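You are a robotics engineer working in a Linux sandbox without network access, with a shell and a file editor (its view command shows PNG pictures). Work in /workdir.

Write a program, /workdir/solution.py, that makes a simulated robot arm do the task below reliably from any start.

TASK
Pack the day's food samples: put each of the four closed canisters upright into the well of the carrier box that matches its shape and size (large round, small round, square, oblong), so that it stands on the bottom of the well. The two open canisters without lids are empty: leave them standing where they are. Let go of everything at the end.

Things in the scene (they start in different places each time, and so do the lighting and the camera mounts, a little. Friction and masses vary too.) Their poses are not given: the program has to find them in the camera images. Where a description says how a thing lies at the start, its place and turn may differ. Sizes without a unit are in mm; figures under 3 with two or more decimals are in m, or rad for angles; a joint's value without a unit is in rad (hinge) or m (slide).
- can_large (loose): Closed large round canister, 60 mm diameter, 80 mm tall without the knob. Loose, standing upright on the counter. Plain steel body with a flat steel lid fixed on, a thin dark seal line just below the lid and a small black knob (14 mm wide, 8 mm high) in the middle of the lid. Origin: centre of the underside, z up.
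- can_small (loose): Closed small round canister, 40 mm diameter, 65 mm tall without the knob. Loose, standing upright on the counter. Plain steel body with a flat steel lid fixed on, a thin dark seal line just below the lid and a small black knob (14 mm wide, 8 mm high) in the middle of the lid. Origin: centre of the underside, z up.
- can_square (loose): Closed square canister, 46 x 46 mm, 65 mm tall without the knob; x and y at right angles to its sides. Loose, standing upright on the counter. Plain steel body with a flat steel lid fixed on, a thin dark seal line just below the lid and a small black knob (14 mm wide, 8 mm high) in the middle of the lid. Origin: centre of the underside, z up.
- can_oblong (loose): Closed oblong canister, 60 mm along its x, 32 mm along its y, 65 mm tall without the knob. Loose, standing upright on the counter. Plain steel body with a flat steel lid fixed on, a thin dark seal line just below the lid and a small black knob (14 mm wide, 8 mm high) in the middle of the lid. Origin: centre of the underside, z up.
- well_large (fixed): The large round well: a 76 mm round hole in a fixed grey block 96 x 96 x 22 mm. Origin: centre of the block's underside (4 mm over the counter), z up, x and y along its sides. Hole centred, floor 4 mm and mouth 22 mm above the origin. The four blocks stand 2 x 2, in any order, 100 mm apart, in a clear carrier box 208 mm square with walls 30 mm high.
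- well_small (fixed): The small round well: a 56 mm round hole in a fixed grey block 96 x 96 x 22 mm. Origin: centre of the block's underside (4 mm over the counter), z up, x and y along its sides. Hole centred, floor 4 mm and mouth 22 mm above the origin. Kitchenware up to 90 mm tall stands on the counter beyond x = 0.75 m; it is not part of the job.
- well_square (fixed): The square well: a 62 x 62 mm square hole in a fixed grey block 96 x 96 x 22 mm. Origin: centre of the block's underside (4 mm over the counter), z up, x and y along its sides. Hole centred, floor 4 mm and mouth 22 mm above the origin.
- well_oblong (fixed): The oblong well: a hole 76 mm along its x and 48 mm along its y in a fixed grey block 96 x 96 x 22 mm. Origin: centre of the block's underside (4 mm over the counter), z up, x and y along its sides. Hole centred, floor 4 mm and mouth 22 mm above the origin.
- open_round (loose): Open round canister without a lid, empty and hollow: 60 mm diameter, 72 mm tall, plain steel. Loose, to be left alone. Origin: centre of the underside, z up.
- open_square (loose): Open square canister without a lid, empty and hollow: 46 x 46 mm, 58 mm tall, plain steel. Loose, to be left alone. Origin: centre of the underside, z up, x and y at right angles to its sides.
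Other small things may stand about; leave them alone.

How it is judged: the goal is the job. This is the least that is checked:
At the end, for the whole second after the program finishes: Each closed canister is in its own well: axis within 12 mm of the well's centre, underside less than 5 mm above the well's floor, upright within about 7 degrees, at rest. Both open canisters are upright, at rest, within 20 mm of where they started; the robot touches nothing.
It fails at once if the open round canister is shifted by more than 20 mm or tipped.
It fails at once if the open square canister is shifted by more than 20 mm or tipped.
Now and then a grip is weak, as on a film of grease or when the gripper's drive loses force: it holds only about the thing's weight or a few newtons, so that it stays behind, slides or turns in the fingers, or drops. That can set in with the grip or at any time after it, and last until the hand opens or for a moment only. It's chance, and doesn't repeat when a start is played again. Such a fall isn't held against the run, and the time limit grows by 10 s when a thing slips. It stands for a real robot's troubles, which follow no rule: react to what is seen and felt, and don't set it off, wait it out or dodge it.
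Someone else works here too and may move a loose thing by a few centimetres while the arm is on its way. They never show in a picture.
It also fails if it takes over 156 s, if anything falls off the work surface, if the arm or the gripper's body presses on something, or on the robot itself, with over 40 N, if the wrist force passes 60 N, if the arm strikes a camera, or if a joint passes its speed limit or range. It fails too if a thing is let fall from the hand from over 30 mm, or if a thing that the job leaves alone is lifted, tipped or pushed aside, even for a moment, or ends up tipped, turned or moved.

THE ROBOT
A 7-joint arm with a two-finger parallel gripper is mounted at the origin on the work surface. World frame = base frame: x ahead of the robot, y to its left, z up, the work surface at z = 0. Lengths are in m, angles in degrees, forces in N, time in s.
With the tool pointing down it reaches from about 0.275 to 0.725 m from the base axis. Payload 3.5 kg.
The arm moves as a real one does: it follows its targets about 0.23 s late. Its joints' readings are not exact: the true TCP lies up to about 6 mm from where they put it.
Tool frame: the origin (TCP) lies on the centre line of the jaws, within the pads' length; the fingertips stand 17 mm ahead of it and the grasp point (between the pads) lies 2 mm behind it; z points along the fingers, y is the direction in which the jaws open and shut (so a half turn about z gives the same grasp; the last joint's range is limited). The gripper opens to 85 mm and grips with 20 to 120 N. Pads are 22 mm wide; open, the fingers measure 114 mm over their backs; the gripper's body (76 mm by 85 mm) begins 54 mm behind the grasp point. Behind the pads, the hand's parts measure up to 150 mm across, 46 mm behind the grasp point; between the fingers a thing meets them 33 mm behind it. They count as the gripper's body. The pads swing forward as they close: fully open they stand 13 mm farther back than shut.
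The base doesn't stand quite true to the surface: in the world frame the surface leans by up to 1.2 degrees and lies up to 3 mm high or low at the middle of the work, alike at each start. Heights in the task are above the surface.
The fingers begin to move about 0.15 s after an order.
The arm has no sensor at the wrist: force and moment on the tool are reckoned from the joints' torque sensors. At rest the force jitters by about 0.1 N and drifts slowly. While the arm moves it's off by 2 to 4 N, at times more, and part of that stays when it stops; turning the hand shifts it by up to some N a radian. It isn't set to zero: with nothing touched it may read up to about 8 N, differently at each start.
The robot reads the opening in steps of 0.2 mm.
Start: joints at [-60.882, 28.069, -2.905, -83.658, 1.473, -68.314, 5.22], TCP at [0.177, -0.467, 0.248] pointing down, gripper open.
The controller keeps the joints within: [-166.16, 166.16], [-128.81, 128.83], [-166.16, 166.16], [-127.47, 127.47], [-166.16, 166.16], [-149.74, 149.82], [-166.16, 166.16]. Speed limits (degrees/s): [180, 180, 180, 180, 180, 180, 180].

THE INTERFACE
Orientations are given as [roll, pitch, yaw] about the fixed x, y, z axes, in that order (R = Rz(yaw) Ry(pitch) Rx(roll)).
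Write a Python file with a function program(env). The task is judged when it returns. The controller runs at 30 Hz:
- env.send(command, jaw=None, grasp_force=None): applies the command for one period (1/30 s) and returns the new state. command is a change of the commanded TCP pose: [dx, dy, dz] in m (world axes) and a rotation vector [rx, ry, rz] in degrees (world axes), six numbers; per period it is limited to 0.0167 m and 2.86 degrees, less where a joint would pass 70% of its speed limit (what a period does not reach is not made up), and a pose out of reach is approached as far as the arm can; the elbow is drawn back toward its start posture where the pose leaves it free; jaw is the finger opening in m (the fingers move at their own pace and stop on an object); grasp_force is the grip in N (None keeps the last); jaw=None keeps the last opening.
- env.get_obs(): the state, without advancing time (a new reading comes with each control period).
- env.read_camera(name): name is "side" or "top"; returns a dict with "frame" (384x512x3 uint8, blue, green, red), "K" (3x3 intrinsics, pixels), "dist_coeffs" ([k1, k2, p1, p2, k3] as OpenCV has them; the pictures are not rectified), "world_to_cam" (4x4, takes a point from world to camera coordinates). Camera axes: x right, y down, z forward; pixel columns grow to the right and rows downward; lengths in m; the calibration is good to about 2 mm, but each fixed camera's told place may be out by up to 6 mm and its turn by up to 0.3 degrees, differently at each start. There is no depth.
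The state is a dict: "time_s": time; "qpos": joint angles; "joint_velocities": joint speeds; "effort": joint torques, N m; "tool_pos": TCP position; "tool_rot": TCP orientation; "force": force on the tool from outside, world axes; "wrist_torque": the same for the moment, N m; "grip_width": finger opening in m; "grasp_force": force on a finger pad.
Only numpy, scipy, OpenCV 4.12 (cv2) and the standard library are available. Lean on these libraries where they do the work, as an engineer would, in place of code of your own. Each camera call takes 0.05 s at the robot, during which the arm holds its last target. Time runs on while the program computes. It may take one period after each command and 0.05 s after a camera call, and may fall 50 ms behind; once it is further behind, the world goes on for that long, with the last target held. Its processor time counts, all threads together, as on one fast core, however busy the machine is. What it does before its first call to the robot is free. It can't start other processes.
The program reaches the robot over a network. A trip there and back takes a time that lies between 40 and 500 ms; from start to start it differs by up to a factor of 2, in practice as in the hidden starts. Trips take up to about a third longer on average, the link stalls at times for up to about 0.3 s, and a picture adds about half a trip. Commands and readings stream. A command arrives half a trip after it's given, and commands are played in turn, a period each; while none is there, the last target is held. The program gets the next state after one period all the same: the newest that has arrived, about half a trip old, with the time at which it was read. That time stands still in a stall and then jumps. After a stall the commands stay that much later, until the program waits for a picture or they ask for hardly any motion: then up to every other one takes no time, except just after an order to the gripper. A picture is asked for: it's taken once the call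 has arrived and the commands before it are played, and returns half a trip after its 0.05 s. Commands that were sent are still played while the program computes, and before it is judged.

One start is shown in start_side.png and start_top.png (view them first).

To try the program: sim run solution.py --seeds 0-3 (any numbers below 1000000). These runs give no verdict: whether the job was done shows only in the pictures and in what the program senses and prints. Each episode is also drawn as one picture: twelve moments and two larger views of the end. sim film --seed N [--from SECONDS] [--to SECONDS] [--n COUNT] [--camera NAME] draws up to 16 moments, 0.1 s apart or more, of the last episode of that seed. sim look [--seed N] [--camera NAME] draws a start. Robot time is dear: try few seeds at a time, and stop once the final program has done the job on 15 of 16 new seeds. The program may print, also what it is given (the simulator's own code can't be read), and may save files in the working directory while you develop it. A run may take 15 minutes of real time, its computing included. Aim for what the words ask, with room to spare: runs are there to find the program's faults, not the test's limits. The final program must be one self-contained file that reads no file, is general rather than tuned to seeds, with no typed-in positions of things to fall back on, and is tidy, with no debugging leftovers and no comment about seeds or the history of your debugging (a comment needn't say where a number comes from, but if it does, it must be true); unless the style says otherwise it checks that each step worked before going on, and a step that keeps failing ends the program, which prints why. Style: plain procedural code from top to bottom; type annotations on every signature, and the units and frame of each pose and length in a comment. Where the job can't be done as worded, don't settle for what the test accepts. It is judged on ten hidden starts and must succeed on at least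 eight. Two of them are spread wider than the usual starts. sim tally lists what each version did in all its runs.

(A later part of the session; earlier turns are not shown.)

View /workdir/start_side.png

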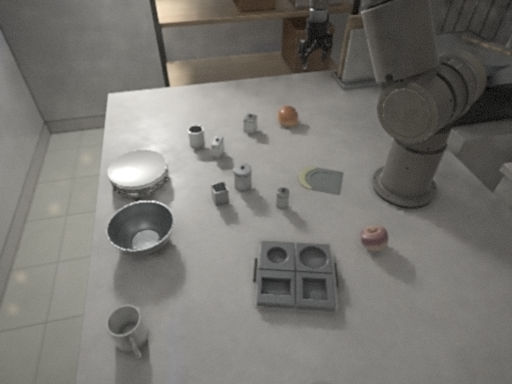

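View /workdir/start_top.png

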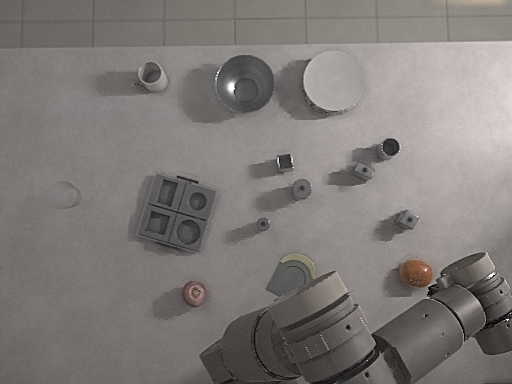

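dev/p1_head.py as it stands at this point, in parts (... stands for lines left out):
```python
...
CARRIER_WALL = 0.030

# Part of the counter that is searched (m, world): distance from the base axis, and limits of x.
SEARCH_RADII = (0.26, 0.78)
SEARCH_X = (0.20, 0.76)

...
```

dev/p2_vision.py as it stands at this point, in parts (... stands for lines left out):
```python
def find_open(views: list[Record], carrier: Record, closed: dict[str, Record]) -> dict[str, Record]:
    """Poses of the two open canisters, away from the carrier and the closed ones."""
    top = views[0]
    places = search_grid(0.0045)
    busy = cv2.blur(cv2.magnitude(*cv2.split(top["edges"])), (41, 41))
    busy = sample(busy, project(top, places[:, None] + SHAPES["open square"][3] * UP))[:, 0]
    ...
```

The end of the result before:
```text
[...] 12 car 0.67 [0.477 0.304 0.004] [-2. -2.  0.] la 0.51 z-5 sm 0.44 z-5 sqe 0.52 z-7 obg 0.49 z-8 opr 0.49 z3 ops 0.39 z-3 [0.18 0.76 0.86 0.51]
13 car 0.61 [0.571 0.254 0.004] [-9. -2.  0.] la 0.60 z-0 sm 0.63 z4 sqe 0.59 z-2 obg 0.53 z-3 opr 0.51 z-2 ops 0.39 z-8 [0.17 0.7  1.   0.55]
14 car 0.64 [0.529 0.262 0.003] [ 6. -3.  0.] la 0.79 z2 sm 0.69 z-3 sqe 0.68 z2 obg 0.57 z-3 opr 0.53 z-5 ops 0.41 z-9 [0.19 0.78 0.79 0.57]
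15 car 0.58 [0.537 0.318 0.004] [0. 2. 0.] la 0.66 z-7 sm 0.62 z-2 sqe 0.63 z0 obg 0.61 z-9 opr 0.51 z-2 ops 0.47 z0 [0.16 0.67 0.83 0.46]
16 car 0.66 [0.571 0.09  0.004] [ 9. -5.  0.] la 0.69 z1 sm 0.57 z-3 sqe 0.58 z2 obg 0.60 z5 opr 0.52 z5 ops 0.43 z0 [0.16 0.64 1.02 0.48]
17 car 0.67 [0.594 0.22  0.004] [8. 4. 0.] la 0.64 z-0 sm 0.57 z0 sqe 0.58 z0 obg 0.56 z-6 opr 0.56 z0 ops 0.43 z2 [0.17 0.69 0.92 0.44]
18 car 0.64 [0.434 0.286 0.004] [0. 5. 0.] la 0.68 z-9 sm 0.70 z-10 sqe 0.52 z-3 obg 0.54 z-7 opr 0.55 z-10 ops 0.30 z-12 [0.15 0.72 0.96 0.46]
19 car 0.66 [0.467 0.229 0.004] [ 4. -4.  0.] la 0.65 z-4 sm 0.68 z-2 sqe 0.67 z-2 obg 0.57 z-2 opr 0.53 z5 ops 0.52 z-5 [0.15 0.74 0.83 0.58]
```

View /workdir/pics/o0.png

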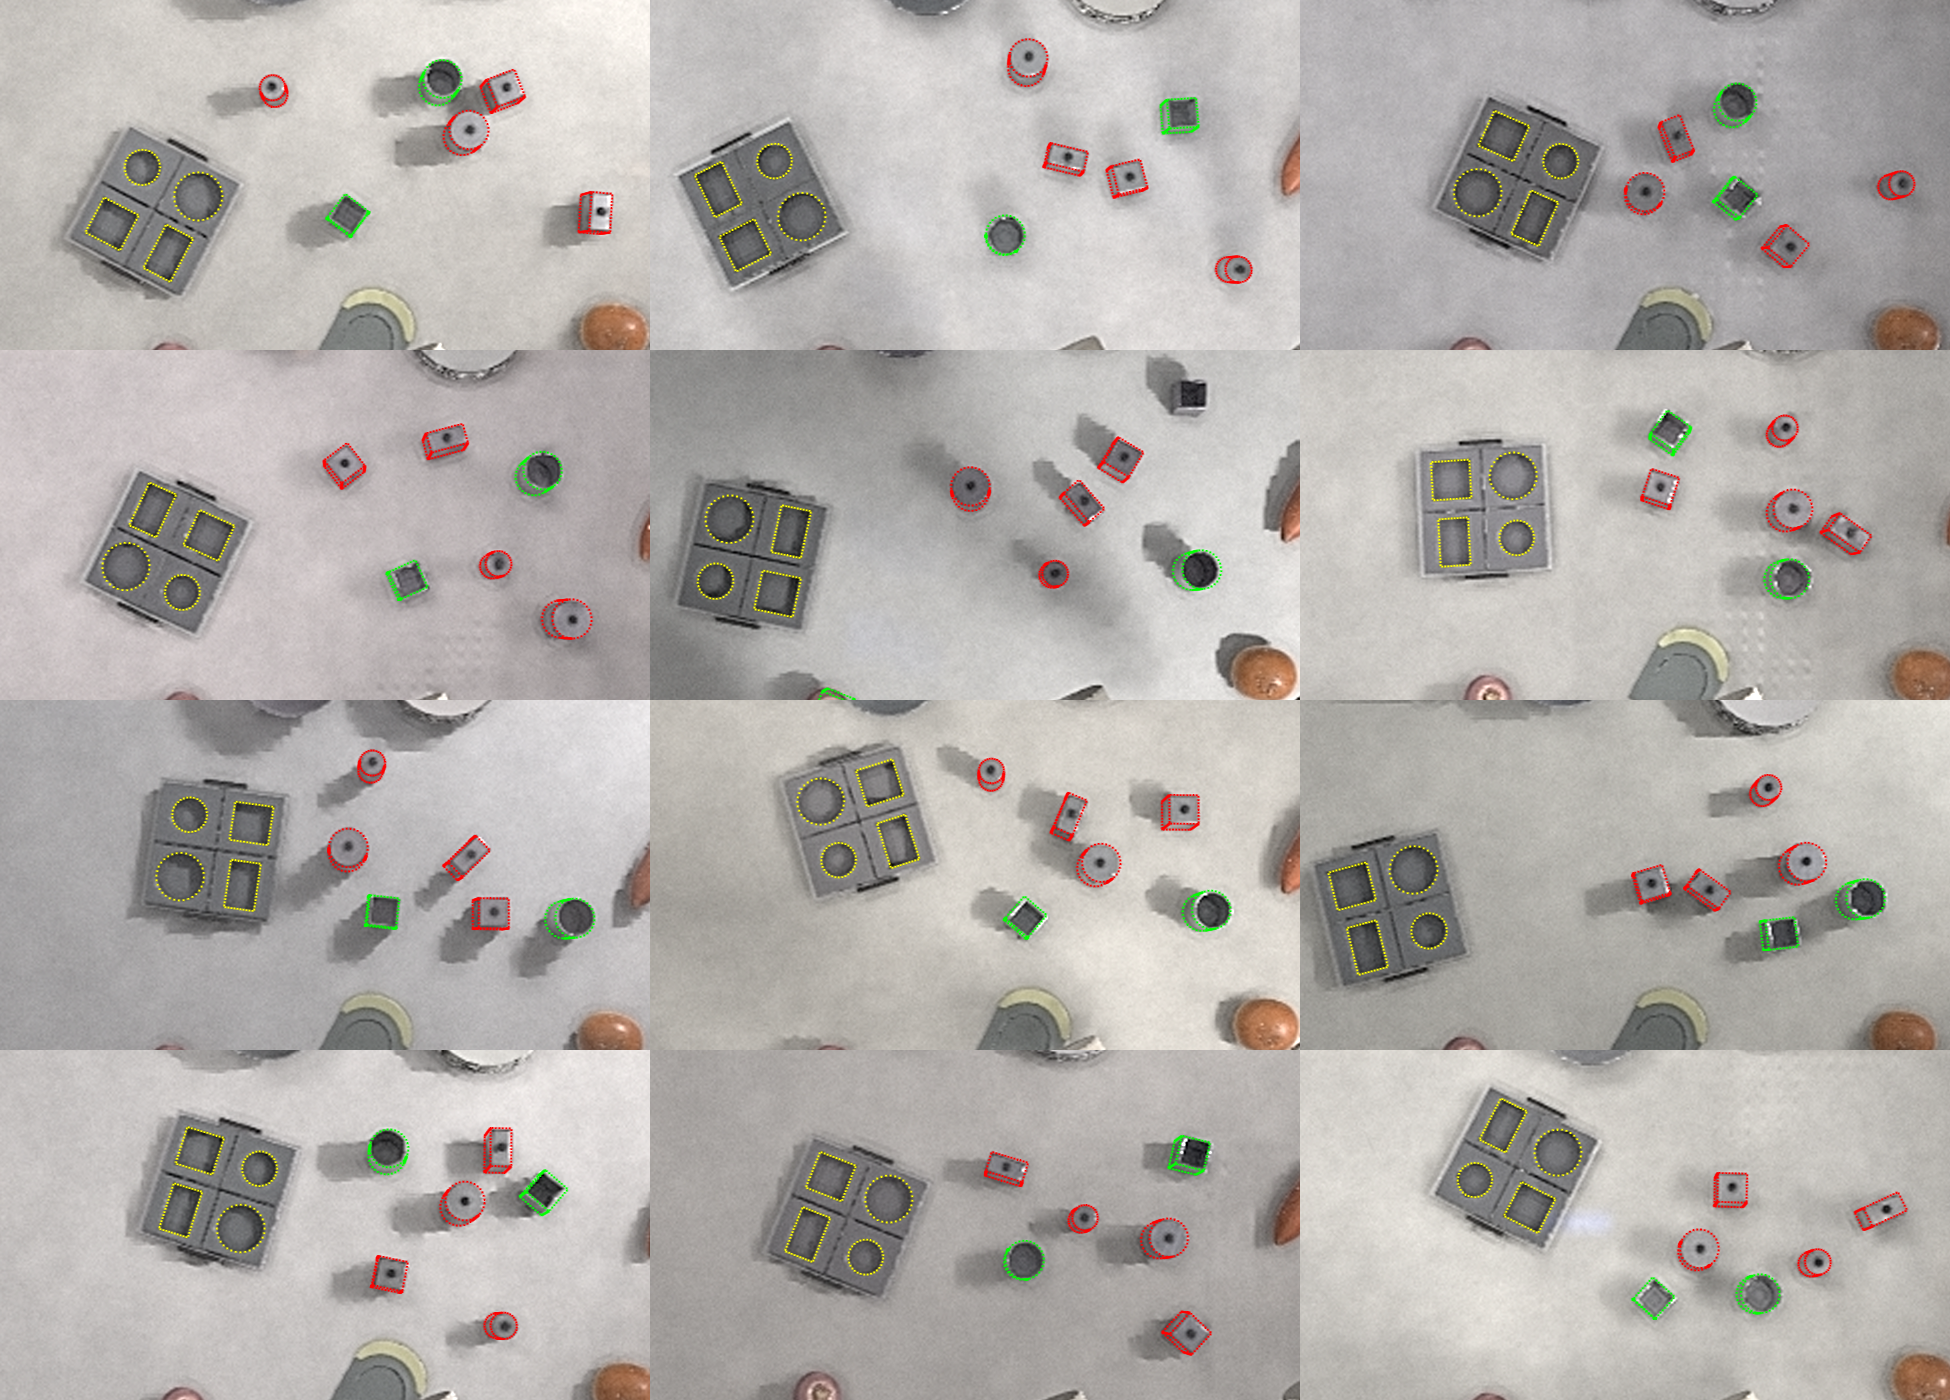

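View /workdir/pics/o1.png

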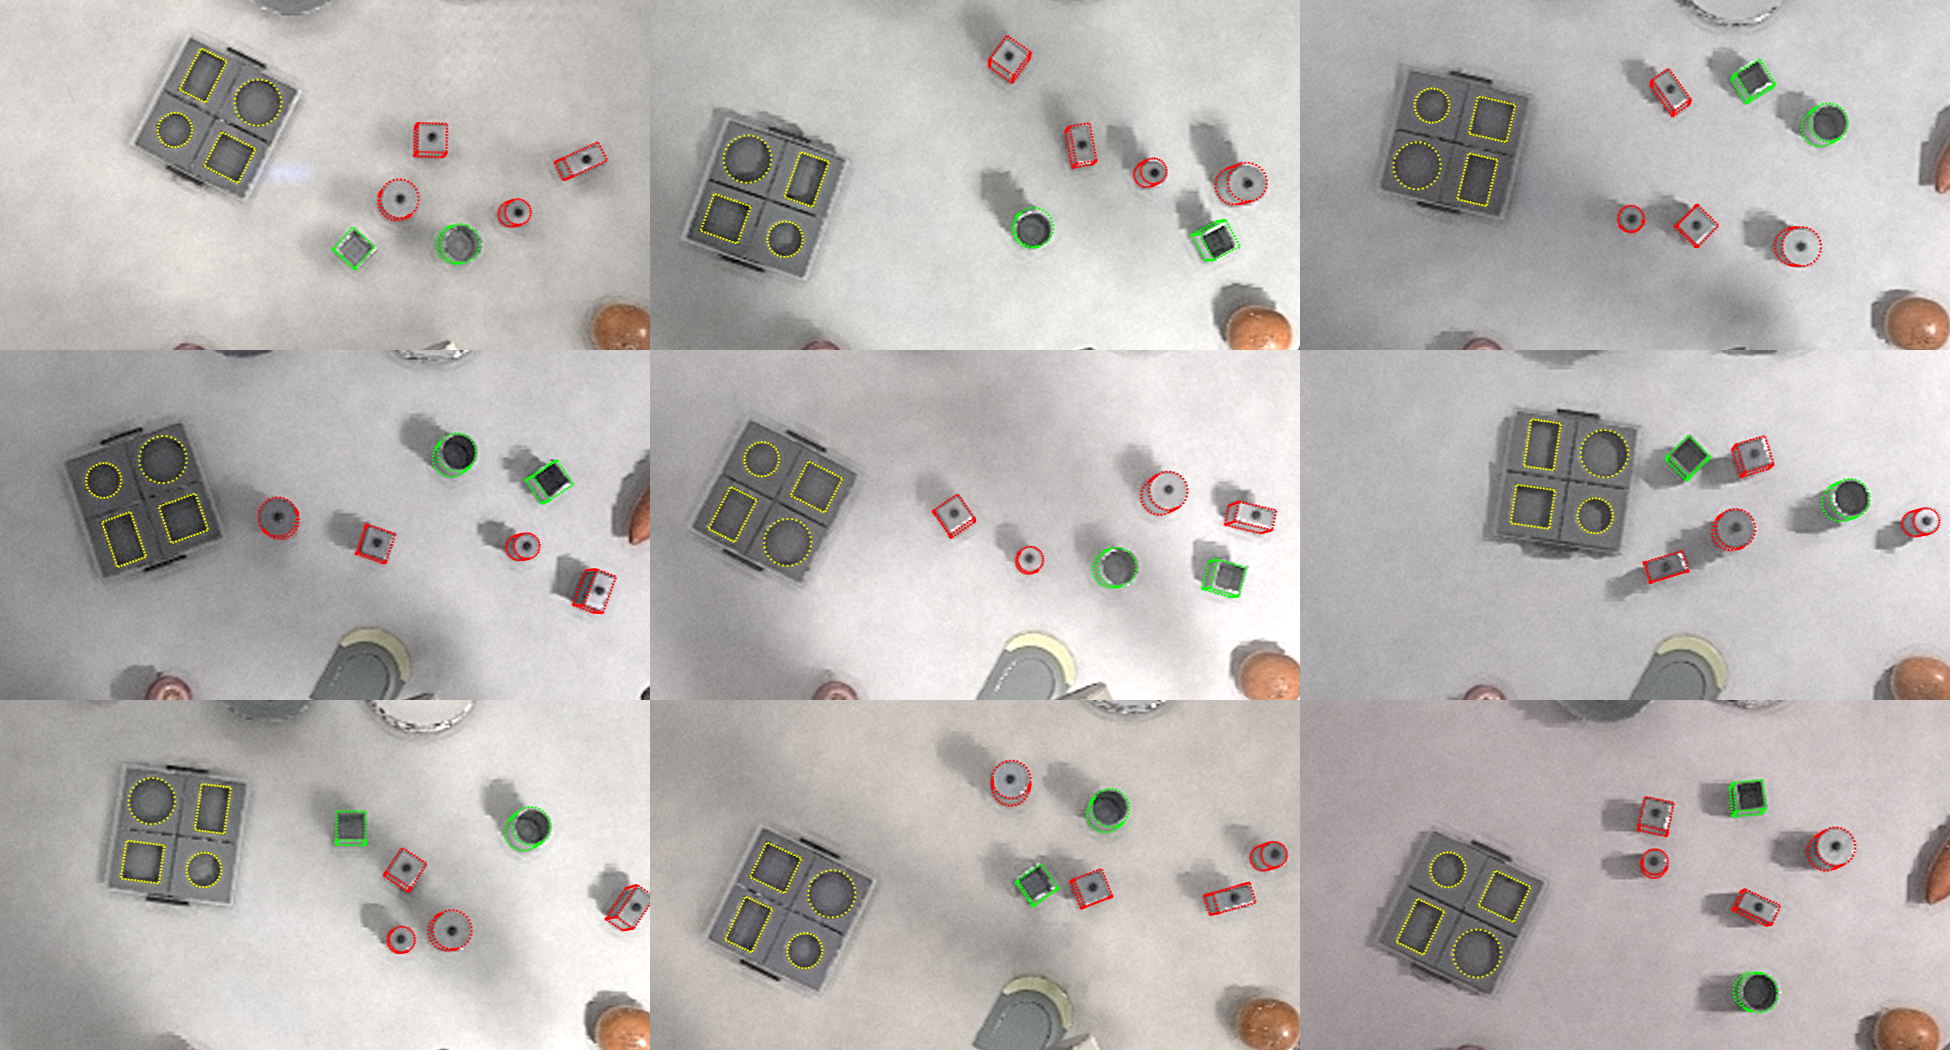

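```bash
cd /workdir; sed -i 's/SEARCH_RADII = (0.26, 0.78)/SEARCH_RADII = (0.26, 0.85)/; s/places = search_grid(0.0045)/places = search_grid(0.005)/' dev/p1_head.py dev/p2_vision.py
python3 - <<'E'
s=open('/workdir/dev/p1_head.py').read()
s=s.replace('''ZOOM = 2''','''# Gripper (m, tool frame).
MAX_OPENING = 0.085
FINGER_THICKNESS = 0.0145
PAD_WIDTH = 0.022
TIP_AHEAD = 0.017  # shut fingertips ahead of the TCP
KNUCKLE_HALF_SIZE = (0.020, 0.075)  # along x and y, of the parts behind the pads
KNUCKLE_BEHIND = 0.035  # these begin no nearer than this behind the TCP
GRASP_DEPTH = 0.014  # TCP below the lid
GRIP_FORCE = 40.0  # N

# Motion.
PERIOD = 1 / 30  # s
TRAVEL_Z = 0.16  # m, world: TCP height at which the empty hand clears everything
HOVER_HEIGHT = 0.12  # m: TCP above the counter for the last look before a grasp
CARRY_LOW = 0.062  # m: underside above the counter; clears the carrier even after a slide
CARRY_HIGH = 0.110  # m: underside above the counter; clears the other canisters too
TOUCH_SPEED = 0.007  # m/s
TOUCH_FORCE = 4.0  # N
PARK = (np.radians(65), 0.46, 0.19)  # azimuth (rad), radius and z (m) out of the cameras' way

ZOOM = 2''')
open('/workdir/dev/p1_head.py','w').write(s)
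E
cat > dev/p3_motion.py <<'E'


# ---------------------------------------------------------------- moving the arm
# A hand pose is [x, y, z, lean_x, lean_y, yaw]: the TCP (m, world), then the tool pointing down,
# turned by yaw (rad) about z and leant by the rotation vector [lean_x, lean_y, 0] (rad, world).
# `arm` holds the env, the last state, the hand pose last asked for and the controller's target.

def hand_pose(position: Array, yaw: float, lean: Any = (0.0, 0.0)) -> Array:
    """Hand pose from a TCP position (m, world), a yaw and a lean (rad, world)."""
    return np.r_[position, lean[:2], yaw]


def tool_rotation(pose: Array) -> Rotation:
    """Orientation of the tool frame in the world for a hand pose."""
    return Rotation.from_rotvec([pose[3], pose[4], 0]) * Rotation.from_euler("xz", [np.pi, pose[5]])


def azimuth(position: Array) -> float:
    """Direction (rad) of a world position seen from the base axis."""
    return float(np.arctan2(position[1], position[0]))


def polar(angle: float, radius: float, z: float) -> Array:
    """World position (m) from an azimuth (rad), a distance from the base axis and a height (m)."""
    return np.array([radius * np.cos(angle), radius * np.sin(angle), z])


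def sync_target(arm: Record) -> None:
    """Take the measured pose of the resting arm as the controller's target."""
    arm["pos"] = np.array(arm["state"]["tool_pos"])
    arm["rot"] = Rotation.from_euler("xyz", arm["state"]["tool_rot"], degrees=True)


def step(arm: Record, pose: Array, jaw: float | None = None) -> Record:
    """Command a hand pose, and perhaps an opening (m), for one period; returns the new state."""
    rot = tool_rotation(pose)
    command = np.r_[pose[:3] - arm["pos"], (rot * arm["rot"].inv()).as_rotvec(degrees=True)]
    arm.update(pose=pose, pos=pose[:3], rot=rot,
               state=arm["env"].send(command, jaw=jaw, grasp_force=GRIP_FORCE))
    return arm["state"]


def wait_steady(arm: Record, key: str, rate: float, least: float) -> None:
    """Hold the pose for `least` s or more, until state[key] changes by under `rate` per second."""
    start = last = arm["state"]
    while last["time_s"] - start["time_s"] < 4.0:
        state = step(arm, arm["pose"])
        elapsed = state["time_s"] - last["time_s"]
        if elapsed > 0.09:
            steady = np.linalg.norm(state[key] - last[key]) < rate * elapsed
            if steady and state["time_s"] - start["time_s"] > least:
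                return
            last = state


def settle(arm: Record) -> None:
    """Wait for the arm to come to rest, and make up for motion that it fell short of."""
    for _ in range(4):
        wait_steady(arm, "tool_pos", 0.004, 0.3)
        if np.linalg.norm(arm["state"]["tool_pos"] - arm["pos"]) > 0.004:
            wait_steady(arm, "tool_pos", 0.004, 0.5)
        goal = arm["pose"]
        sync_target(arm)
        miss = goal[:3] - arm["pos"]
        if np.linalg.norm(miss) < 0.004:
            return
        arm["pose"] = np.r_[arm["pos"], goal[3:]]
        move(arm, [goal], 0.1)
    raise RuntimeError(f"the arm can't reach {goal[:3].round(3)}")


def trajectory(start: Array, poses: list[Array], speed: float) -> Array:
    """Hand poses, one per period, through `poses` at up to `speed` (m/s) with rounded corners."""
    knots = np.array([start, *poses])
    legs = np.diff(knots, axis=0)
    durations = np.maximum(np.linalg.norm(legs[:, :3], axis=1) / speed,
                           np.linalg.norm(legs[:, 3:], axis=1) / np.radians(65))
    times = np.r_[0, np.cumsum(durations + 1e-6)]
    ticks = np.arange(-6, times[-1] / PERIOD + 7) * PERIOD
    path = np.column_stack([np.interp(ticks, times, column) for column in knots.T])
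    return gaussian_filter1d(path, 3.0, axis=0, mode="nearest", radius=6)


def move(arm: Record, poses: list[Array], speed: float, jaw: float | None = None) -> None:
    """Go through the hand poses at up to `speed` (m/s), ordering the opening `jaw` (m) at once."""
    for pose in trajectory(arm["pose"], poses, speed):
        step(arm, pose, jaw)
        jaw = None


def travel(arm: Record, goal: Array, jaw: float | None = None) -> None:
    """Take the empty hand up, round the base and down to the hand pose `goal`, and let it settle."""
    start = arm["pose"]
    if start[2] < HOVER_HEIGHT:
        move(arm, [np.r_[start[:2], HOVER_HEIGHT + 0.02, start[3:]]], 0.2)
    ends = [np.r_[azimuth(p), np.hypot(p[0], p[1]), max(p[2], TRAVEL_Z), p[3:]] for p in (start, goal)]
    arc = [np.r_[polar(*p[:3]), p[3:]] for p in np.linspace(*ends, 12)]
    move(arm, [*arc, goal], 0.38, jaw)
    settle(arm)


def set_jaw(arm: Record, opening: float) -> float:
    """Order an opening (m), wait for the fingers to stop, and return the opening they reached."""
    step(arm, arm["pose"], opening)
    wait_steady(arm, "grip_width", 0.004, 0.6)
    return arm["state"]["grip_width"]


def lower_to_touch(arm: Record, lowest: float) -> bool:
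    """Creep down until something is felt, or to TCP height `lowest` (m); True if it was felt."""
    baseline = np.mean([step(arm, arm["pose"])["force"][2] for _ in range(3)])
    deadline = arm["state"]["time_s"] + 2 * (arm["pose"][2] - lowest) / TOUCH_SPEED + 2
    while arm["state"]["tool_pos"][2] > lowest + 0.001 and arm["state"]["time_s"] < deadline:
        pose = arm["pose"].copy()
        # The arm is stiff: keeping the target close to the reading bounds the force in a stall.
        pose[2] = max(pose[2] - TOUCH_SPEED * PERIOD, arm["state"]["tool_pos"][2] - 0.003, lowest)
        state = step(arm, pose)
        if state["force"][2] - baseline > TOUCH_FORCE:
            step(arm, np.r_[pose[:2], state["tool_pos"][2] + 0.001, pose[3:]])
            return True
    return False


# ---------------------------------------------------------------- calibrating the cameras

def find_fingertips(view: Record, tcp: Array, rot: Rotation) -> tuple[Array, float]:
    """Pixel at which the TCP (m, world) really shows, from the shut fingertips' dark silhouette.

    Also returns the mean contrast along the silhouette, as a share of the brightness outside it.
    """
    corners = grid([-PAD_WIDTH / 2, PAD_WIDTH / 2], [-FINGER_THICKNESS, FINGER_THICKNESS],
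                   [-0.03, TIP_AHEAD])  # m, tool frame
    hull = cv2.convexHull(project(view, tcp + rot.apply(corners)).astype(np.float32))[:, 0]
    pieces = subdivide(ring(hull), 1.0)
    middles, along = pieces.mean(axis=1), pieces[:, 1] - pieces[:, 0]
    outward = np.c_[along[:, 1], -along[:, 0]] / np.linalg.norm(along, axis=1, keepdims=True)
    origin, tip = project(view, np.array([tcp, tcp + rot.apply(TIP_AHEAD * UP)]))
    front = (middles - origin) @ (tip - origin) > 0
    shifts = grid(span(16, 0.25), span(16, 0.25))
    pixels = shifts[:, None] + middles[front]
    outside = sample(view["grey"], pixels + 1.5 * outward[front])
    contrast = (outside - sample(view["grey"], pixels - 1.5 * outward[front])).mean(axis=1)
    best = contrast.argmax()
    return origin + shifts[best], float(contrast[best] / outside[best].mean())


def fit_correction(view: Record, points: Array, pixels: Array) -> tuple[Array, float]:
    """The small camera correction that best maps world points to pixels, and the worst miss (px)."""
    spread = np.repeat([0.003, 0.004], 3)  # rad and m: how far the told pose may be out
    fit = least_squares(
        lambda x: np.r_[(project(corrected(view, x * spread), points) - pixels).ravel() / 0.6, x],
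        np.zeros(6))
    return fit.x * spread, float(np.abs(fit.fun[:-6]).max() * 0.6)


def calibrate(arm: Record) -> dict[str, Array]:
    """Corrections that make both cameras agree with the arm, from showing them its fingertips."""
    empty = {name: take_view(arm["env"], name, np.zeros(6)) for name in ("top", "side")}
    clutter = {name: cv2.blur(cv2.magnitude(*cv2.split(view["edges"])), (45, 45)) - view["grey"] / 1000
               for name, view in empty.items()}
    sightings = {name: [] for name in empty}
    for count, sector in enumerate(np.radians([-27, 3, 33, 18, -12, 3]), start=1):
        # Lean the hand toward the side camera, where both cameras see it against bare counter.
        spots = np.array([polar(sector + angle, radius, 0.145)
                          for angle, radius in grid(span(0.18, 0.03), np.arange(0.44, 0.63, 0.02))])
        spot = spots[np.argmin(np.max([sample(clutter[name], project(view, spots)[None])[0]
                                       for name, view in empty.items()], axis=0))]
        heading = azimuth(empty["side"]["eye"] - spot)
        travel(arm, hand_pose(spot, heading, polar(heading - np.pi / 2, np.radians(40), 0)), jaw=0.0)
        for name in empty:
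            view = take_view(arm["env"], name, np.zeros(6))
            pixel, contrast = find_fingertips(view, arm["pos"], arm["rot"])
            print("  tip", name, spot.round(3), (pixel - project(view, arm["pos"])).round(2), round(contrast, 2))  # DEV
            if contrast > 0.12:
                sightings[name].append((arm["pos"], pixel))
        fits = {name: [fit_correction(empty[name], *map(np.array, zip(*three)))
                       for three in itertools.combinations(seen, 3)]
                for name, seen in sightings.items()}
        best = {name: min(options, key=lambda fit: fit[1], default=(None, np.inf))
                for name, options in fits.items()}
        print("  cal", {n: round(b[1], 2) for n, b in best.items()})  # DEV
        if all(miss < 1.5 for _, miss in best.values()):
            return {name: correction for name, (correction, _) in best.items()}
    raise RuntimeError("the cameras don't show the fingertips consistently")
E
cat > dev/p4_task.py <<'E'


# ---------------------------------------------------------------- planning

def footprint(can: Record) -> Array:
    """World points (n, 3) along the upper outline of a canister, and on its knob."""
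    is_round, length, width, height = SHAPES[can["name"]]
    rim = subdivide(ring(outline(is_round, length, width)))[:, 0]
    points = np.vstack([rim, rim + height * UP, (height + KNOB_HEIGHT) * UP])
    return can["pos"] + can["rot"].apply(points)


def find_clutter(top: Record) -> Array:
    """World points (n, 3) on top of things that aren't part of the job: coloured ones, kitchenware."""
    chroma = np.ptp(cv2.blur(top["colour"], (5, 5))[::4, ::4], axis=2) / (top["grey"][::4, ::4] + 20)
    points = unproject(top, 4 * np.argwhere(chroma > 0.25)[:, ::-1], 0.04)
    kitchenware = grid([0.75], span(0.5, 0.01), [0.09])
    return np.vstack([points[in_search_area(points)] + 0.04 * UP, kitchenware])


def hand_clearance(pose: Array, opening: float, obstacles: Array) -> float:
    """Least level distance (m) from the hand, coming down to `pose`, to world points (n, 3)."""
    local = np.abs((obstacles - pose[:3]) @ turn(pose[5]).as_matrix())[:, :2]
    rise = obstacles[:, 2] - pose[2]
    fingers = (PAD_WIDTH / 2 + 0.003, opening / 2 + FINGER_THICKNESS)
    beyond = local - np.where((rise > KNUCKLE_BEHIND - 0.008)[:, None], KNUCKLE_HALF_SIZE, fingers)
    distance = np.linalg.norm(beyond.clip(0), axis=1) + beyond.max(axis=1).clip(None, 0)
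    return float(distance[rise > -TIP_AHEAD - 0.008].min(initial=1.0))


def wrist_yaws(position: Array, yaw: float, period: float) -> Array:
    """The yaws (rad) equal to `yaw` modulo `period` that the wrist can take at a world position."""
    limit = np.radians(110)
    lowest = (yaw - azimuth(position) + limit) % period - limit
    return azimuth(position) + np.arange(lowest, limit, period)


def can_yaw(can: Record) -> float:
    """Direction (rad, world) of a standing canister's x axis."""
    return azimuth(can["rot"].apply([1.0, 0.0, 0.0]))


def plan_grasp(can: Record, cans: Array, clutter: Array) -> Record:
    """The best grasp from above of a standing canister, among other things' points (n, 3; world)."""
    is_round, length, width, height = SHAPES[can["name"]]
    tcp = can["pos"] + (height - GRASP_DEPTH) * UP
    if is_round:
        choices = [(yaw, 0.0, 0.0, width) for yaw in wrist_yaws(tcp, 0.0, np.radians(10))]
    else:  # fingers askew to the sides turn the canister square to the pads as they close
        choices = [(yaw, quarter, skew, across)
                   for quarter, across in ((0.0, width), (np.pi / 2, length))
                   for skew in np.radians([0, -10, 10, -20, 20])
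                   for yaw in wrist_yaws(tcp, can_yaw(can) + quarter + skew, np.pi)]
    grasps = []
    for (yaw, quarter, skew, across), play in itertools.product(choices, (0.012, 0.009, 0.006)):
        extent = across * np.cos(skew) + (length + width - across) * abs(np.sin(skew))
        opening = extent + 2 * play
        if opening <= MAX_OPENING:
            pose = hand_pose(tcp, yaw)
            clearance = hand_clearance(pose, opening, cans)
            room = min(clearance, hand_clearance(pose, opening, clutter))
            merit = (min(room, play) + 0.15 * min(room, 0.025) - 0.015 * abs(skew)
                     - 0.05 * (across - width) - 0.0005 * abs(yaw - azimuth(tcp)))
            grasps.append({"can": can, "pose": pose, "opening": opening, "across": across,
                           "quarter": quarter, "clearance": clearance, "merit": merit})
    return max(grasps, key=lambda grasp: grasp["merit"])


def plan_release(grasp: Record, well: Record, obstacles: Array) -> Array:
    """Hand pose that stands the grasped canister on its well's floor, with room for the fingers."""
    name = grasp["can"]["name"]
    tcp = well["pos"] + (WELL_FLOOR + SHAPES[name][3] - GRASP_DEPTH) * UP
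    yaws = wrist_yaws(tcp, well["yaw"] + grasp["quarter"], symmetry(name) or np.radians(15))
    return max((hand_pose(tcp, yaw) for yaw in yaws), key=lambda pose: (
        min(hand_clearance(pose, grasp["across"] + 0.02, obstacles), 0.015)
        - 0.002 * abs(pose[5] - grasp["pose"][5])))


def girth(name: str) -> float:
    """Radius (m) of the circle round a standing canister."""
    is_round, length, width, _ = SHAPES[name]
    return length / 2 if is_round else float(np.hypot(length, width)) / 2


def plan_route(name: str, start: Array, goal: Array, others: list[Record]) -> tuple[Array, float]:
    """Waypoints (n, 2; m, world) that take a canister round the others, and its least gap (m)."""
    centres = np.array([can["pos"][:2] for can in others])
    radii = np.array([girth(can["name"]) for can in others]) + girth(name)
    around = outline(True, 2.0, 2.0)[::2, :2]
    nodes = (centres[:, None] + (radii[:, None, None] + 0.03) * around).reshape(-1, 2)
    reach = np.linalg.norm(nodes, axis=1)
    nodes = np.vstack([start[:2], goal[:2], nodes[(0.32 < reach) & (reach < 0.69)]])
    legs = (nodes[None] - nodes[:, None])[:, :, None]
    lengths = np.linalg.norm(legs, axis=-1)
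    to_centres = centres - nodes[:, None, None]
    share = np.clip(np.sum(to_centres * legs, axis=-1) / (lengths ** 2 + 1e-12), 0, 1)
    gaps = np.linalg.norm(to_centres - share[..., None] * legs, axis=-1) - radii
    # Passing close to a canister costs, except for being no closer than at the start or the goal.
    wanted = np.minimum(0.025, np.minimum(gaps[0, 0], gaps[1, 1]))
    costs = lengths[..., 0] + 0.01 + 20 * (wanted - gaps).clip(0).sum(axis=-1)
    _, previous = dijkstra(costs, indices=1, return_predecessors=True)
    route = [0]
    while route[-1] != 1:
        route.append(previous[route[-1]])
    return nodes[route], float(gaps[route[:-1], route[1:]].min())


# ---------------------------------------------------------------- the job

def look(arm: Record, corrections: dict[str, Array]) -> list[Record]:
    """Park the arm and take the top and the side view."""
    travel(arm, hand_pose(polar(*PARK), PARK[0]))
    return [take_view(arm["env"], name, corrections[name]) for name in ("top", "side")]


def is_packed(can: Record, well: Record) -> bool:
    """Whether a canister is seen standing on the floor of its well."""
    offset = can["pos"] - well["pos"] - WELL_FLOOR * UP
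    return bool(np.hypot(offset[0], offset[1]) < 0.012 and offset[2] < 0.009)


def has_moved(side: Record, can: Record, others: list[Record]) -> bool:
    """Whether the side view shows a canister clearly better somewhere near than where it was."""
    places = can["pos"] + grid(span(0.06, 0.003), span(0.06, 0.003), [0.0])
    distance = np.linalg.norm(places - can["pos"], axis=1)
    free = distance > 0.01
    for other in others:
        free &= np.linalg.norm(places - other["pos"], axis=1) > 0.035
    scores = can_match([side], can["name"], can["rot"], places)
    print("  moved?", can["name"], round(scores[distance < 0.004].max(), 2), round(scores[free].max(), 2))  # DEV
    return bool(scores[free].max() > max(scores[distance < 0.004].max(), 0.3))


def is_holding(arm: Record, grasp: Record) -> bool:
    """Whether the fingers stand as far apart as the grasped canister is wide."""
    return abs(arm["state"]["grip_width"] - grasp["across"]) < 0.005


def pick(arm: Record, corrections: dict[str, Array], grasp: Record, others: list[Record]) -> str:
    """Grip a canister where it stands. Returns what went wrong, or "" if it is in the hand."""
    can, pose = grasp["can"], grasp["pose"]
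    travel(arm, np.r_[pose[:2], can["pos"][2] + HOVER_HEIGHT, pose[3:]], jaw=grasp["opening"])
    side = take_view(arm["env"], "side", corrections["side"])
    near = [can] + [other for other in others if np.linalg.norm(other["pos"] - can["pos"]) < 0.16]
    for thing in near:
        if has_moved(side, thing, [other for other in [can, *others] if other is not thing]):
            return f"the {thing['name']} canister has been moved"
    move(arm, [pose], 0.09)
    settle(arm)
    width = set_jaw(arm, 0.0)
    print("  grip", round(width, 4), round(arm["state"]["grasp_force"], 1))  # DEV
    if not is_holding(arm, grasp):
        set_jaw(arm, grasp["opening"])
        return f"the fingers closed to {width * 1000:.0f} mm"
    return ""


def carry(arm: Record, grasp: Record, release: Array, others: list[Record]) -> str:
    """Take the gripped canister to above the hand pose `release`. Returns what went wrong, or ""."""
    start = grasp["pose"]
    route, gap = plan_route(grasp["can"]["name"], start, release, others)
    z = release[2] - WELL_FLOOR + (CARRY_LOW if gap > 0.012 else CARRY_HIGH)
    distances = np.r_[0, np.cumsum(np.linalg.norm(np.diff(route, axis=0), axis=1))]
    yaws = np.interp(distances, [0, distances[-1]], [start[5], release[5]])
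    poses = [hand_pose(np.r_[point, z], yaw) for point, yaw in zip(route, yaws)]
    print("  route", route.round(3).tolist(), round(gap, 3))  # DEV
    for legs, speed in ((poses[:1], 0.1), (poses[1:], 0.2)):
        for pose in trajectory(arm["pose"], legs, speed):
            step(arm, pose)
            if not is_holding(arm, grasp):
                return "it slipped out of the fingers"
    settle(arm)
    return ""


def place(arm: Record, corrections: dict[str, Array], grasp: Record, release: Array) -> str:
    """Stand the carried canister in its well and let go. Returns what went wrong, or ""."""
    take_view(arm["env"], "side", corrections["side"])
    above = release.copy()
    above[2] += WELL_MOUTH - WELL_FLOOR + 0.008
    move(arm, [above], 0.08)
    settle(arm)
    felt = lower_to_touch(arm, release[2] - 0.008)
    print("  touch", felt, round((arm["pose"][2] - 0.001 - release[2]) * 1000, 1))  # DEV
    set_jaw(arm, grasp["across"] + 0.02)
    return ""


def pack(arm: Record) -> None:
    """Do the whole job; raises RuntimeError with the reason if a step keeps failing."""
    corrections = calibrate(arm)
    views = look(arm, corrections)
    carrier = find_carrier(views)
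    print("  carrier", carrier["pos"].round(4), round(carrier["score"], 2))  # DEV
    for _ in range(9):
        closed = find_closed(views)
        cans = {**closed, **find_open(views, carrier, closed)}
        print("  t", round(arm["env"].get_obs()["time_s"], 1), [(n, (c["pos"] * 1000).round().astype(int).tolist(), round(float(c["score"]), 2)) for n, c in cans.items()])  # DEV
        loose = [name for name in CLOSED if not is_packed(cans[name], carrier["wells"][name])]
        print("  in wells", {n: ((cans[n]["pos"] - carrier["wells"][n]["pos"]) * 1000).round(1).tolist() for n in CLOSED if n not in loose})  # DEV
        if not loose:
            print("All four canisters are in their wells.")
            return
        clutter = find_clutter(views[0])
        others = {name: [can for can in cans.values() if can["name"] != name] for name in loose}
        points = {name: np.vstack([footprint(can) for can in others[name]]) for name in loose}
        grasp = max((plan_grasp(cans[name], points[name], clutter) for name in loose), key=lambda g: (
            g["merit"] - 0.01 * np.linalg.norm(g["can"]["pos"] - carrier["pos"])))
        name = grasp["can"]["name"]
        print("  plan", name, round(grasp["opening"], 3), round(grasp["clearance"], 3), np.degrees(grasp["pose"][5]).round())  # DEV
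        release = plan_release(grasp, carrier["wells"][name], np.vstack([points[name], clutter]))
        trouble = (pick(arm, corrections, grasp, others[name])
                   or carry(arm, grasp, release, others[name])
                   or place(arm, corrections, grasp, release))
        print(f"{name} canister: {trouble or 'set down in its well'}")
        views = look(arm, corrections)
    raise RuntimeError("too many failed attempts")


def program(env: Any) -> None:
    """Entry point: pack the canisters, or print why that couldn't be done."""
    state = env.get_obs()
    arm = {"env": env, "state": state,
           "pose": hand_pose(state["tool_pos"], np.radians(state["tool_rot"][2]))}
    sync_target(arm)
    try:
        pack(arm)
    except RuntimeError as error:
        print(f"Stopped: {error}.")
E
cat > dev/p5_log.py <<'E'


_program = program
def program(env):
    import pickle, time
    name = 'data/r_%d' % (time.time() * 1000 % 1e9)
    print(name)
    f = open(name + '.pkl', 'wb')
    class W:
        def get_obs(s): return env.get_obs()
        def send(s, c, jaw=None, grasp_force=None):
            o = env.send(c, jaw=jaw, grasp_force=grasp_force); pickle.dump(('s', c, jaw, o), f); f.flush(); return o
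        def read_camera(s, n):
            r = env.read_camera(n); pickle.dump(('c', n, r, env.get_obs()), f); f.flush(); return r
    _program(W())
E
cat > dev/build.sh <<'E'
cd /workdir; cat dev/p1_head.py dev/p2_vision.py dev/p3_motion.py dev/p4_task.py > dev/core.py
cat dev/core.py dev/p5_log.py > dev/logged.py; grep -v '# DEV$' dev/core.py > solution.py
E
sh dev/build.sh; sim run dev/logged.py --seeds 0-1
```

```text
seed 0: ran (110.65 s, 1.82 s of it while the program computed)
  peaks (forces smoothed over 0.04 s; joint_speed as a share of its limit): {'wrist_N': 28.83, 'joint_speed': 0.69}
  printed:
    data/r_217012229
      tip top [ 0.413 -0.151  0.145] [2.   0.25] 0.56
      tip side [ 0.413 -0.151  0.145] [ 2.75 -1.25] 0.31
      cal {'top': inf, 'side': inf}
      tip top [ 0.518 -0.051  0.145] [1.5  0.25] 0.53
      tip side [ 0.518 -0.051  0.145] [ 4. -1.] 0.32
      cal {'top': inf, 'side': inf}
      tip top [0.349 0.329 0.145] [1.5  3.75] 0.47
      tip side [0.349 0.329 0.145] [ 6.  -4.5] 0.32
      cal {'top': 0.93, 'side': 0.63}
      carrier [0.4675 0.238  0.002 ] 0.67
      t 16.1 [('large', [581, -251, -7], 0.72), ('small', [654, 50, -6], 0.71), ('square', [650, -314, -10], 0.57), ('oblong', [454, -451, -9], 0.63), ('open round', [664, -214, -12], 0.48), ('open square', [455, -63, -3], 0.44)]
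      in wells {}
      plan small 0.064 0.165 0.0
      moved? small 0.41 0.29
      grip 0.039 41.5
      route [[0.654, 0.05], [0.535, 0.259]] 0.177
      touch True -1.8
    small canister: set down in its well
      t 36.8 [('large', [581, -251, -7], 0.72), ('small', [532, 263, 8], 0.74), ('square', [650, -314, -10], 0.56), ('oblong', [454, -451, -9], 0.64), ('open round', [663, -214, -12], 0.48), ('open square', [455, -64, -5], 0.45)]
      in wells {'small': [-2.8, 4.2, 5.5]}
      plan large 0.084 0.03 -10.0
      moved? large 0.4 0.26
      moved? square 0.48 0.19
      moved? open round 0.44 0.36
      grip 0.0586 45.6
      route [[0.581, -0.251], [0.548, -0.064], [0.488, 0.17]] 0.027
      touch True -2.9
    large canister: set down in its well
      t 59.4 [('large', [492, 176, 6], 0.74), ('small', [532, 263, 7], 0.74), ('square', [650, -313, -10], 0.55), ('oblong', [454, -451, -9], 0.63), ('open round', [663, -214, -12], 0.47), ('open square', [455, -64, -3], 0.45)]
      in wells {'large': [3.5, 5.2, 4.0], 'small': [-3.1, 4.0, 5.5]}
      plan square 0.07 0.043 -68.0
      moved? square 0.48 0.19
      moved? open round 0.37 0.35
      grip 0.0455 44.3
      route [[0.65, -0.313], [0.598, -0.279], [0.578, -0.249], [0.543, -0.028], [0.406, 0.14], [0.399, 0.176], [0.406, 0.211], [0.447, 0.306]] 0.026
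      touch True -3.8
    square canister: set down in its well
      t 84.9 [('large', [492, 176, 6], 0.75), ('small', [532, 263, 8], 0.74), ('square', [457, 309, 7], 0.69), ('oblong', [454, -451, -9], 0.63), ('open round', [665, -214, -12], 0.51), ('open square', [455, -64, -5], 0.45)]
      in wells {'large': [3.5, 5.2, 4.0], 'small': [-2.8, 4.1, 5.5], 'square': [10.1, 3.3, 5.5]}
      plan oblong 0.056 0.244 -8.0
      moved? oblong 0.42 0.32
      grip 0.0315 41.4
      route [[0.454, -0.451], [0.358, -0.064], [0.4, 0.217]] 0.027
      touch True -1.3
    oblong canister: set down in its well
      t 109.3 [('large', [492, 176, 6], 0.76), ('small', [532, 263, 7], 0.73), ('square', [457, 309, 9], 0.7), ('oblong', [404, 223, 9], 0.7), ('open round', [665, -214, -12], 0.51), ('open square', [455, -64, -3], 0.45)]
      in wells {'large': [3.5, 5.2, 4.0], 'small': [-3.1, 4.0, 5.5], 'square': [10.6, 3.3, 7.0], 'oblong': [4.0, 5.4, 7.0]}
    All four canisters are in their wells.
seed 1: stopped at 123.83 s: the force at the wrist passed 60 N (123.83 s, 2.77 s of it while the program computed)
  peaks (forces smoothed over 0.04 s; joint_speed as a share of its limit): {'wrist_N': 60.9, 'joint_speed': 0.49}
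  printed:
    data/r_217012229
      tip top [ 0.417 -0.139  0.145] [-4.    6.25] 0.55
      tip side [ 0.417 -0.139  0.145] [ 2.75 -2.75] 0.27
      cal {'top': inf, 'side': inf}
      tip top [0.614 0.088 0.145] [-3.75  6.25] 0.46
      tip side [0.614 0.088 0.145] [ 3.75 -3.  ] 0.31
      cal {'top': inf, 'side': inf}
      tip top [0.406 0.17  0.145] [-4.25  8.75] 0.59
      tip side [0.406 0.17  0.145] [  6.5 -16. ] 0.3
      cal {'top': 1.36, 'side': 6.19}
      tip top [0.614 0.083 0.145] [-3.25  5.25] 0.49
      tip side [0.614 0.083 0.145] [ 2.25 -3.75] 0.3
      cal {'top': 0.55, 'side': 0.77}
      carrier [0.4845 0.323  0.003 ] 0.63
      t 17.2 [('large', [701, -108, -7], 0.74), ('small', [364, -427, -7], 0.72), ('square', [511, -263, -10], 0.58), ('oblong', [545, -166, -6], 0.61), ('open round', [425, -66, 0], 0.59), ('open square', [611, -351, -8], 0.53)]
      in wells {}
      plan large 0.084 0.12 0.0
      moved? large 0.51 0.4
      grip 0.0588 45.0
      route [[0.701, -0.108], [0.461, 0.256]] 0.099
      touch True -3.5
    large canister: set down in its well
      t 39.6 [('large', [461, 261, 6], 0.62), ('small', [364, -427, -7], 0.71), ('square', [511, -263, -10], 0.59), ('oblong', [544, -166, -6], 0.61), ('open round', [425, -66, 0], 0.6), ('open square', [612, -351, -8], 0.53)]
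      in wells {'large': [-0.6, 4.9, 3.0]}
      plan oblong 0.056 0.057 -105.0
      moved? oblong 0.54 0.29
      moved? square 0.24 0.28
      moved? open round 0.63 0.37
      grip 0.0315 41.4
      route [[0.544, -0.166], [0.555, 0.261], [0.548, 0.297], [0.508, 0.39]] 0.028
      touch True 16.5
    oblong canister: set down in its well
      t 59.6 [('large', [461, 261, 6], 0.65), ('small', [364, -427, -7], 0.71), ('square', [511, -263, -10], 0.61), ('oblong', [500, 393, 18], 0.49), ('open round', [425, -66, 0], 0.59), ('open square', [612, -351, -8], 0.54)]
      in wells {'large': [-0.6, 4.9, 3.0], 'oblong': [-7.2, 3.0, 15.0]}
      plan square 0.07 0.058 10.0
      moved? square 0.41 0.26
      moved? open square 0.58 0.4
      grip 0.0456 43.2
      route [[0.511, -0.263], [0.518, -0.066], [0.51, -0.031], [0.375, 0.226], [0.368, 0.261], [0.375, 0.297], [0.418, 0.346]] 0.025
      touch True -6.2
    square canister: set down in its well
      t 82.9 [('large', [461, 261, 7], 0.63), ('small', [364, -427, -7], 0.71), ('square', [415, 348, 9], 0.62), ('oblong', [500, 393, 18], 0.48), ('open round', [425, -66, 0], 0.59), ('open square', [612, -351, -8], 0.54)]
      in wells {'large': [-0.6, 4.9, 4.5], 'square': [-2.3, 2.0, 6.0], 'oblong': [-7.2, 3.0, 15.0]}
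      plan small 0.064 0.184 -50.0
      moved? small 0.69 0.44
      grip 0.0388 41.7
      route [[0.364, -0.427], [0.499, -0.097], [0.551, 0.3]] 0.027
      touch True -5.1
    small canister: set down in its well
      t 108.7 [('large', [461, 261, 6], 0.64), ('small', [554, 302, 9], 0.64), ('square', [213, 473, 18], 0.2), ('oblong', [501, 393, 18], 0.47), ('open round', [425, -66, 0], 0.6), ('open square', [612, -351, -8], 0.54)]
      in wells {'large': [-0.6, 4.9, 3.0], 'small': [2.7, 2.5, 6.0], 'oblong': [-6.2, 3.0, 15.0]}
      plan square 0.07 0.222 30.0
      moved? square 0.02 0.16
      grip 0.0 0.0
    square canister: the fingers closed to 0 mm
      t 118.3 [('large', [461, 261, 7], 0.63), ('small', [554, 302, 9], 0.65), ('square', [570, 284, -12], 0.18), ('oblong', [500, 393, 18], 0.47), ('open round', [425, -65, 2], 0.59), ('open square', [612, -351, -8], 0.54)]
      in wells {'large': [-0.6, 4.9, 4.5], 'small': [2.7, 2.5, 6.0], 'oblong': [-7.2, 3.0, 15.0]}
      plan square 0.07 -0.016 -55.0
      moved? square 0.14 0.25
      moved? large 0.49 0.23
      moved? small 0.52 0.27
      moved? oblong 0.4 0.28
seed 0 drawn, picture: /workdir/pics/film_24_0.png
seed 1 drawn, picture: /workdir/pics/film_24_1.png
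2 run
```

View /workdir/pics/film_24_0.png

View /workdir/pics/film_24_1.png

```bash
cd /workdir; ls -la data/r_*; sim tally
```

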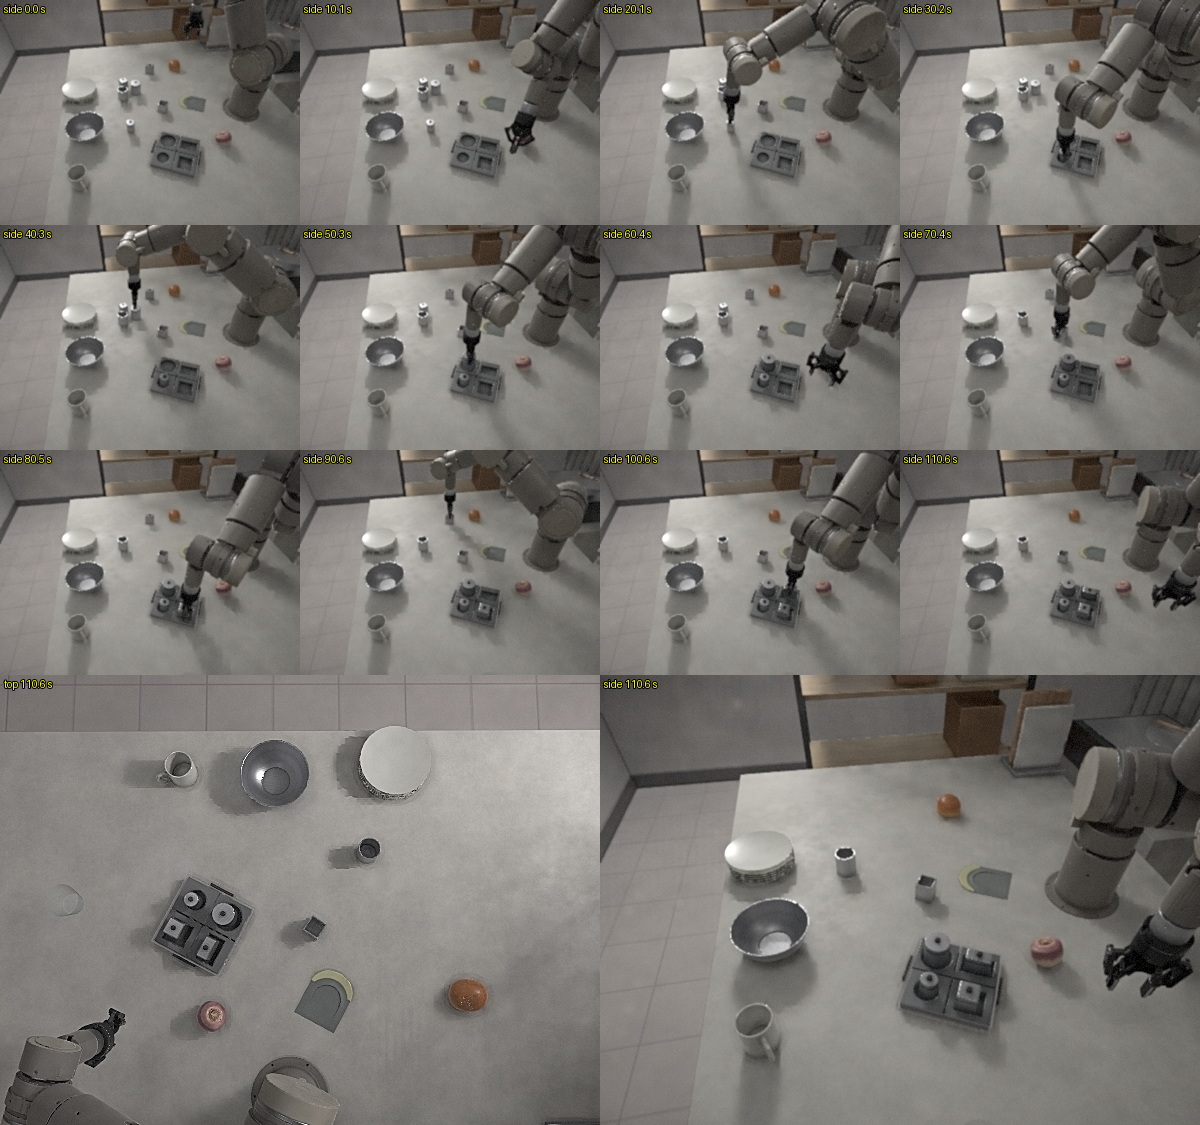

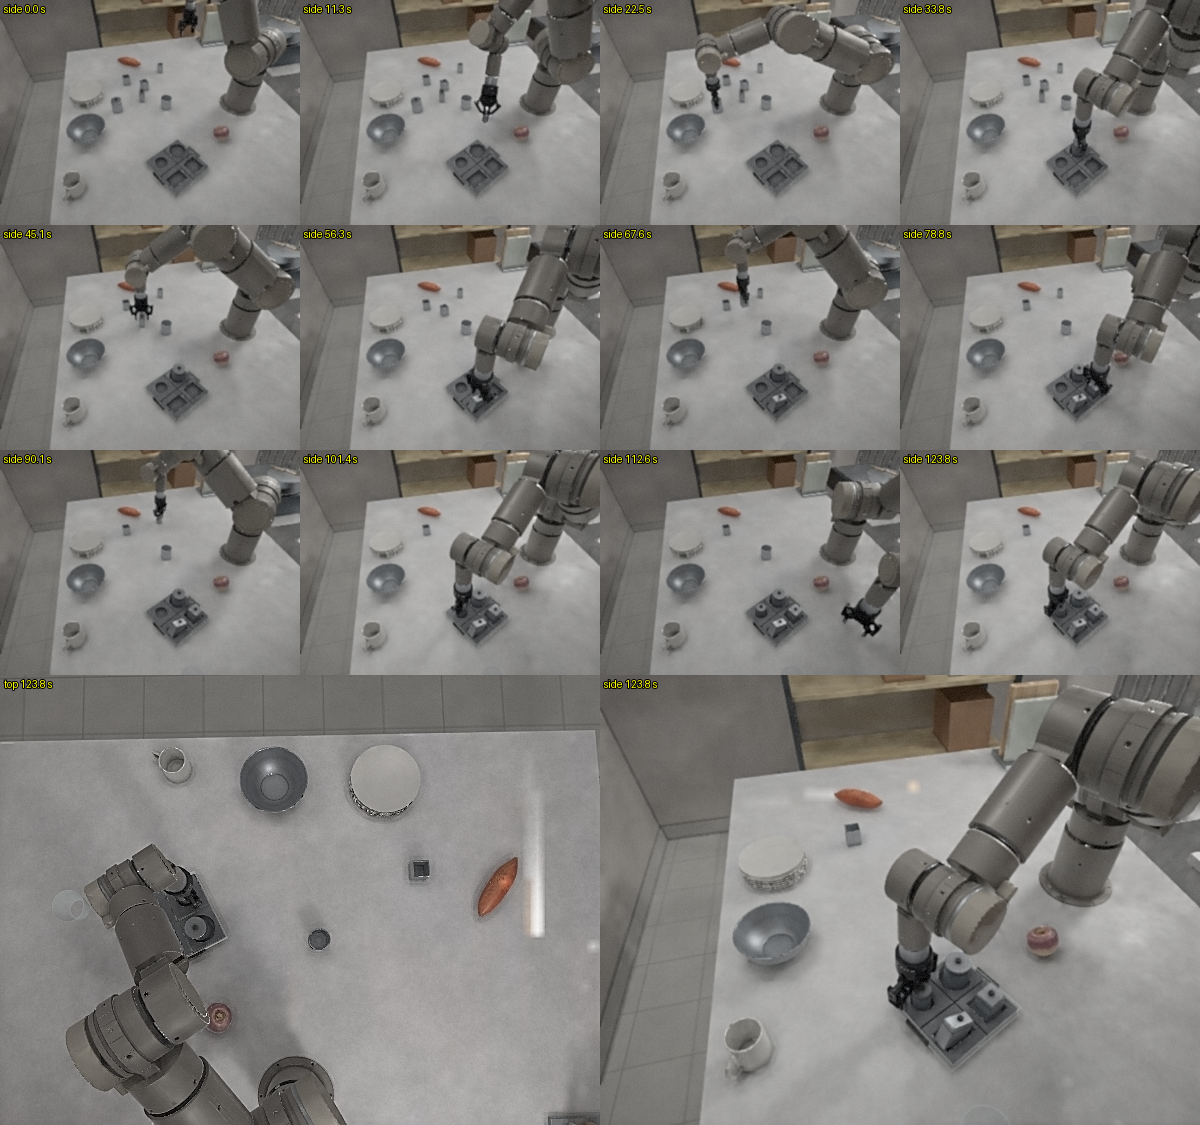

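```text
-rw-r--r-- 1 agent agent 21673209 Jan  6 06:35 data/r_217012229.pkl
version 1, dev/collect.py: 2 runs, on seeds 0-1; peak wrist force 0 N, highest fall 0 mm, largest shift of a thing to be left alone 0 mm
version 2, dev/collect.py: 18 runs, on seeds 2-19; peak wrist force 0 N, highest fall 0 mm, largest shift of a thing to be left alone 0 mm
version 3, dev/explore.py: 1 runs, on seeds 0; peak wrist force 60 N, highest fall 0 mm, largest shift of a thing to be left alone 0 mm
version 4, dev/explore.py: 1 runs, on seeds 0; peak wrist force 31 N, highest fall 0 mm, largest shift of a thing to be left alone 0 mm
version 5, dev/logged.py: 2 runs, on seeds 0-1; peak wrist force 61 N, highest fall 1 mm, largest shift of a thing to be left alone 0 mm
The program as it stands hasn't run.
```

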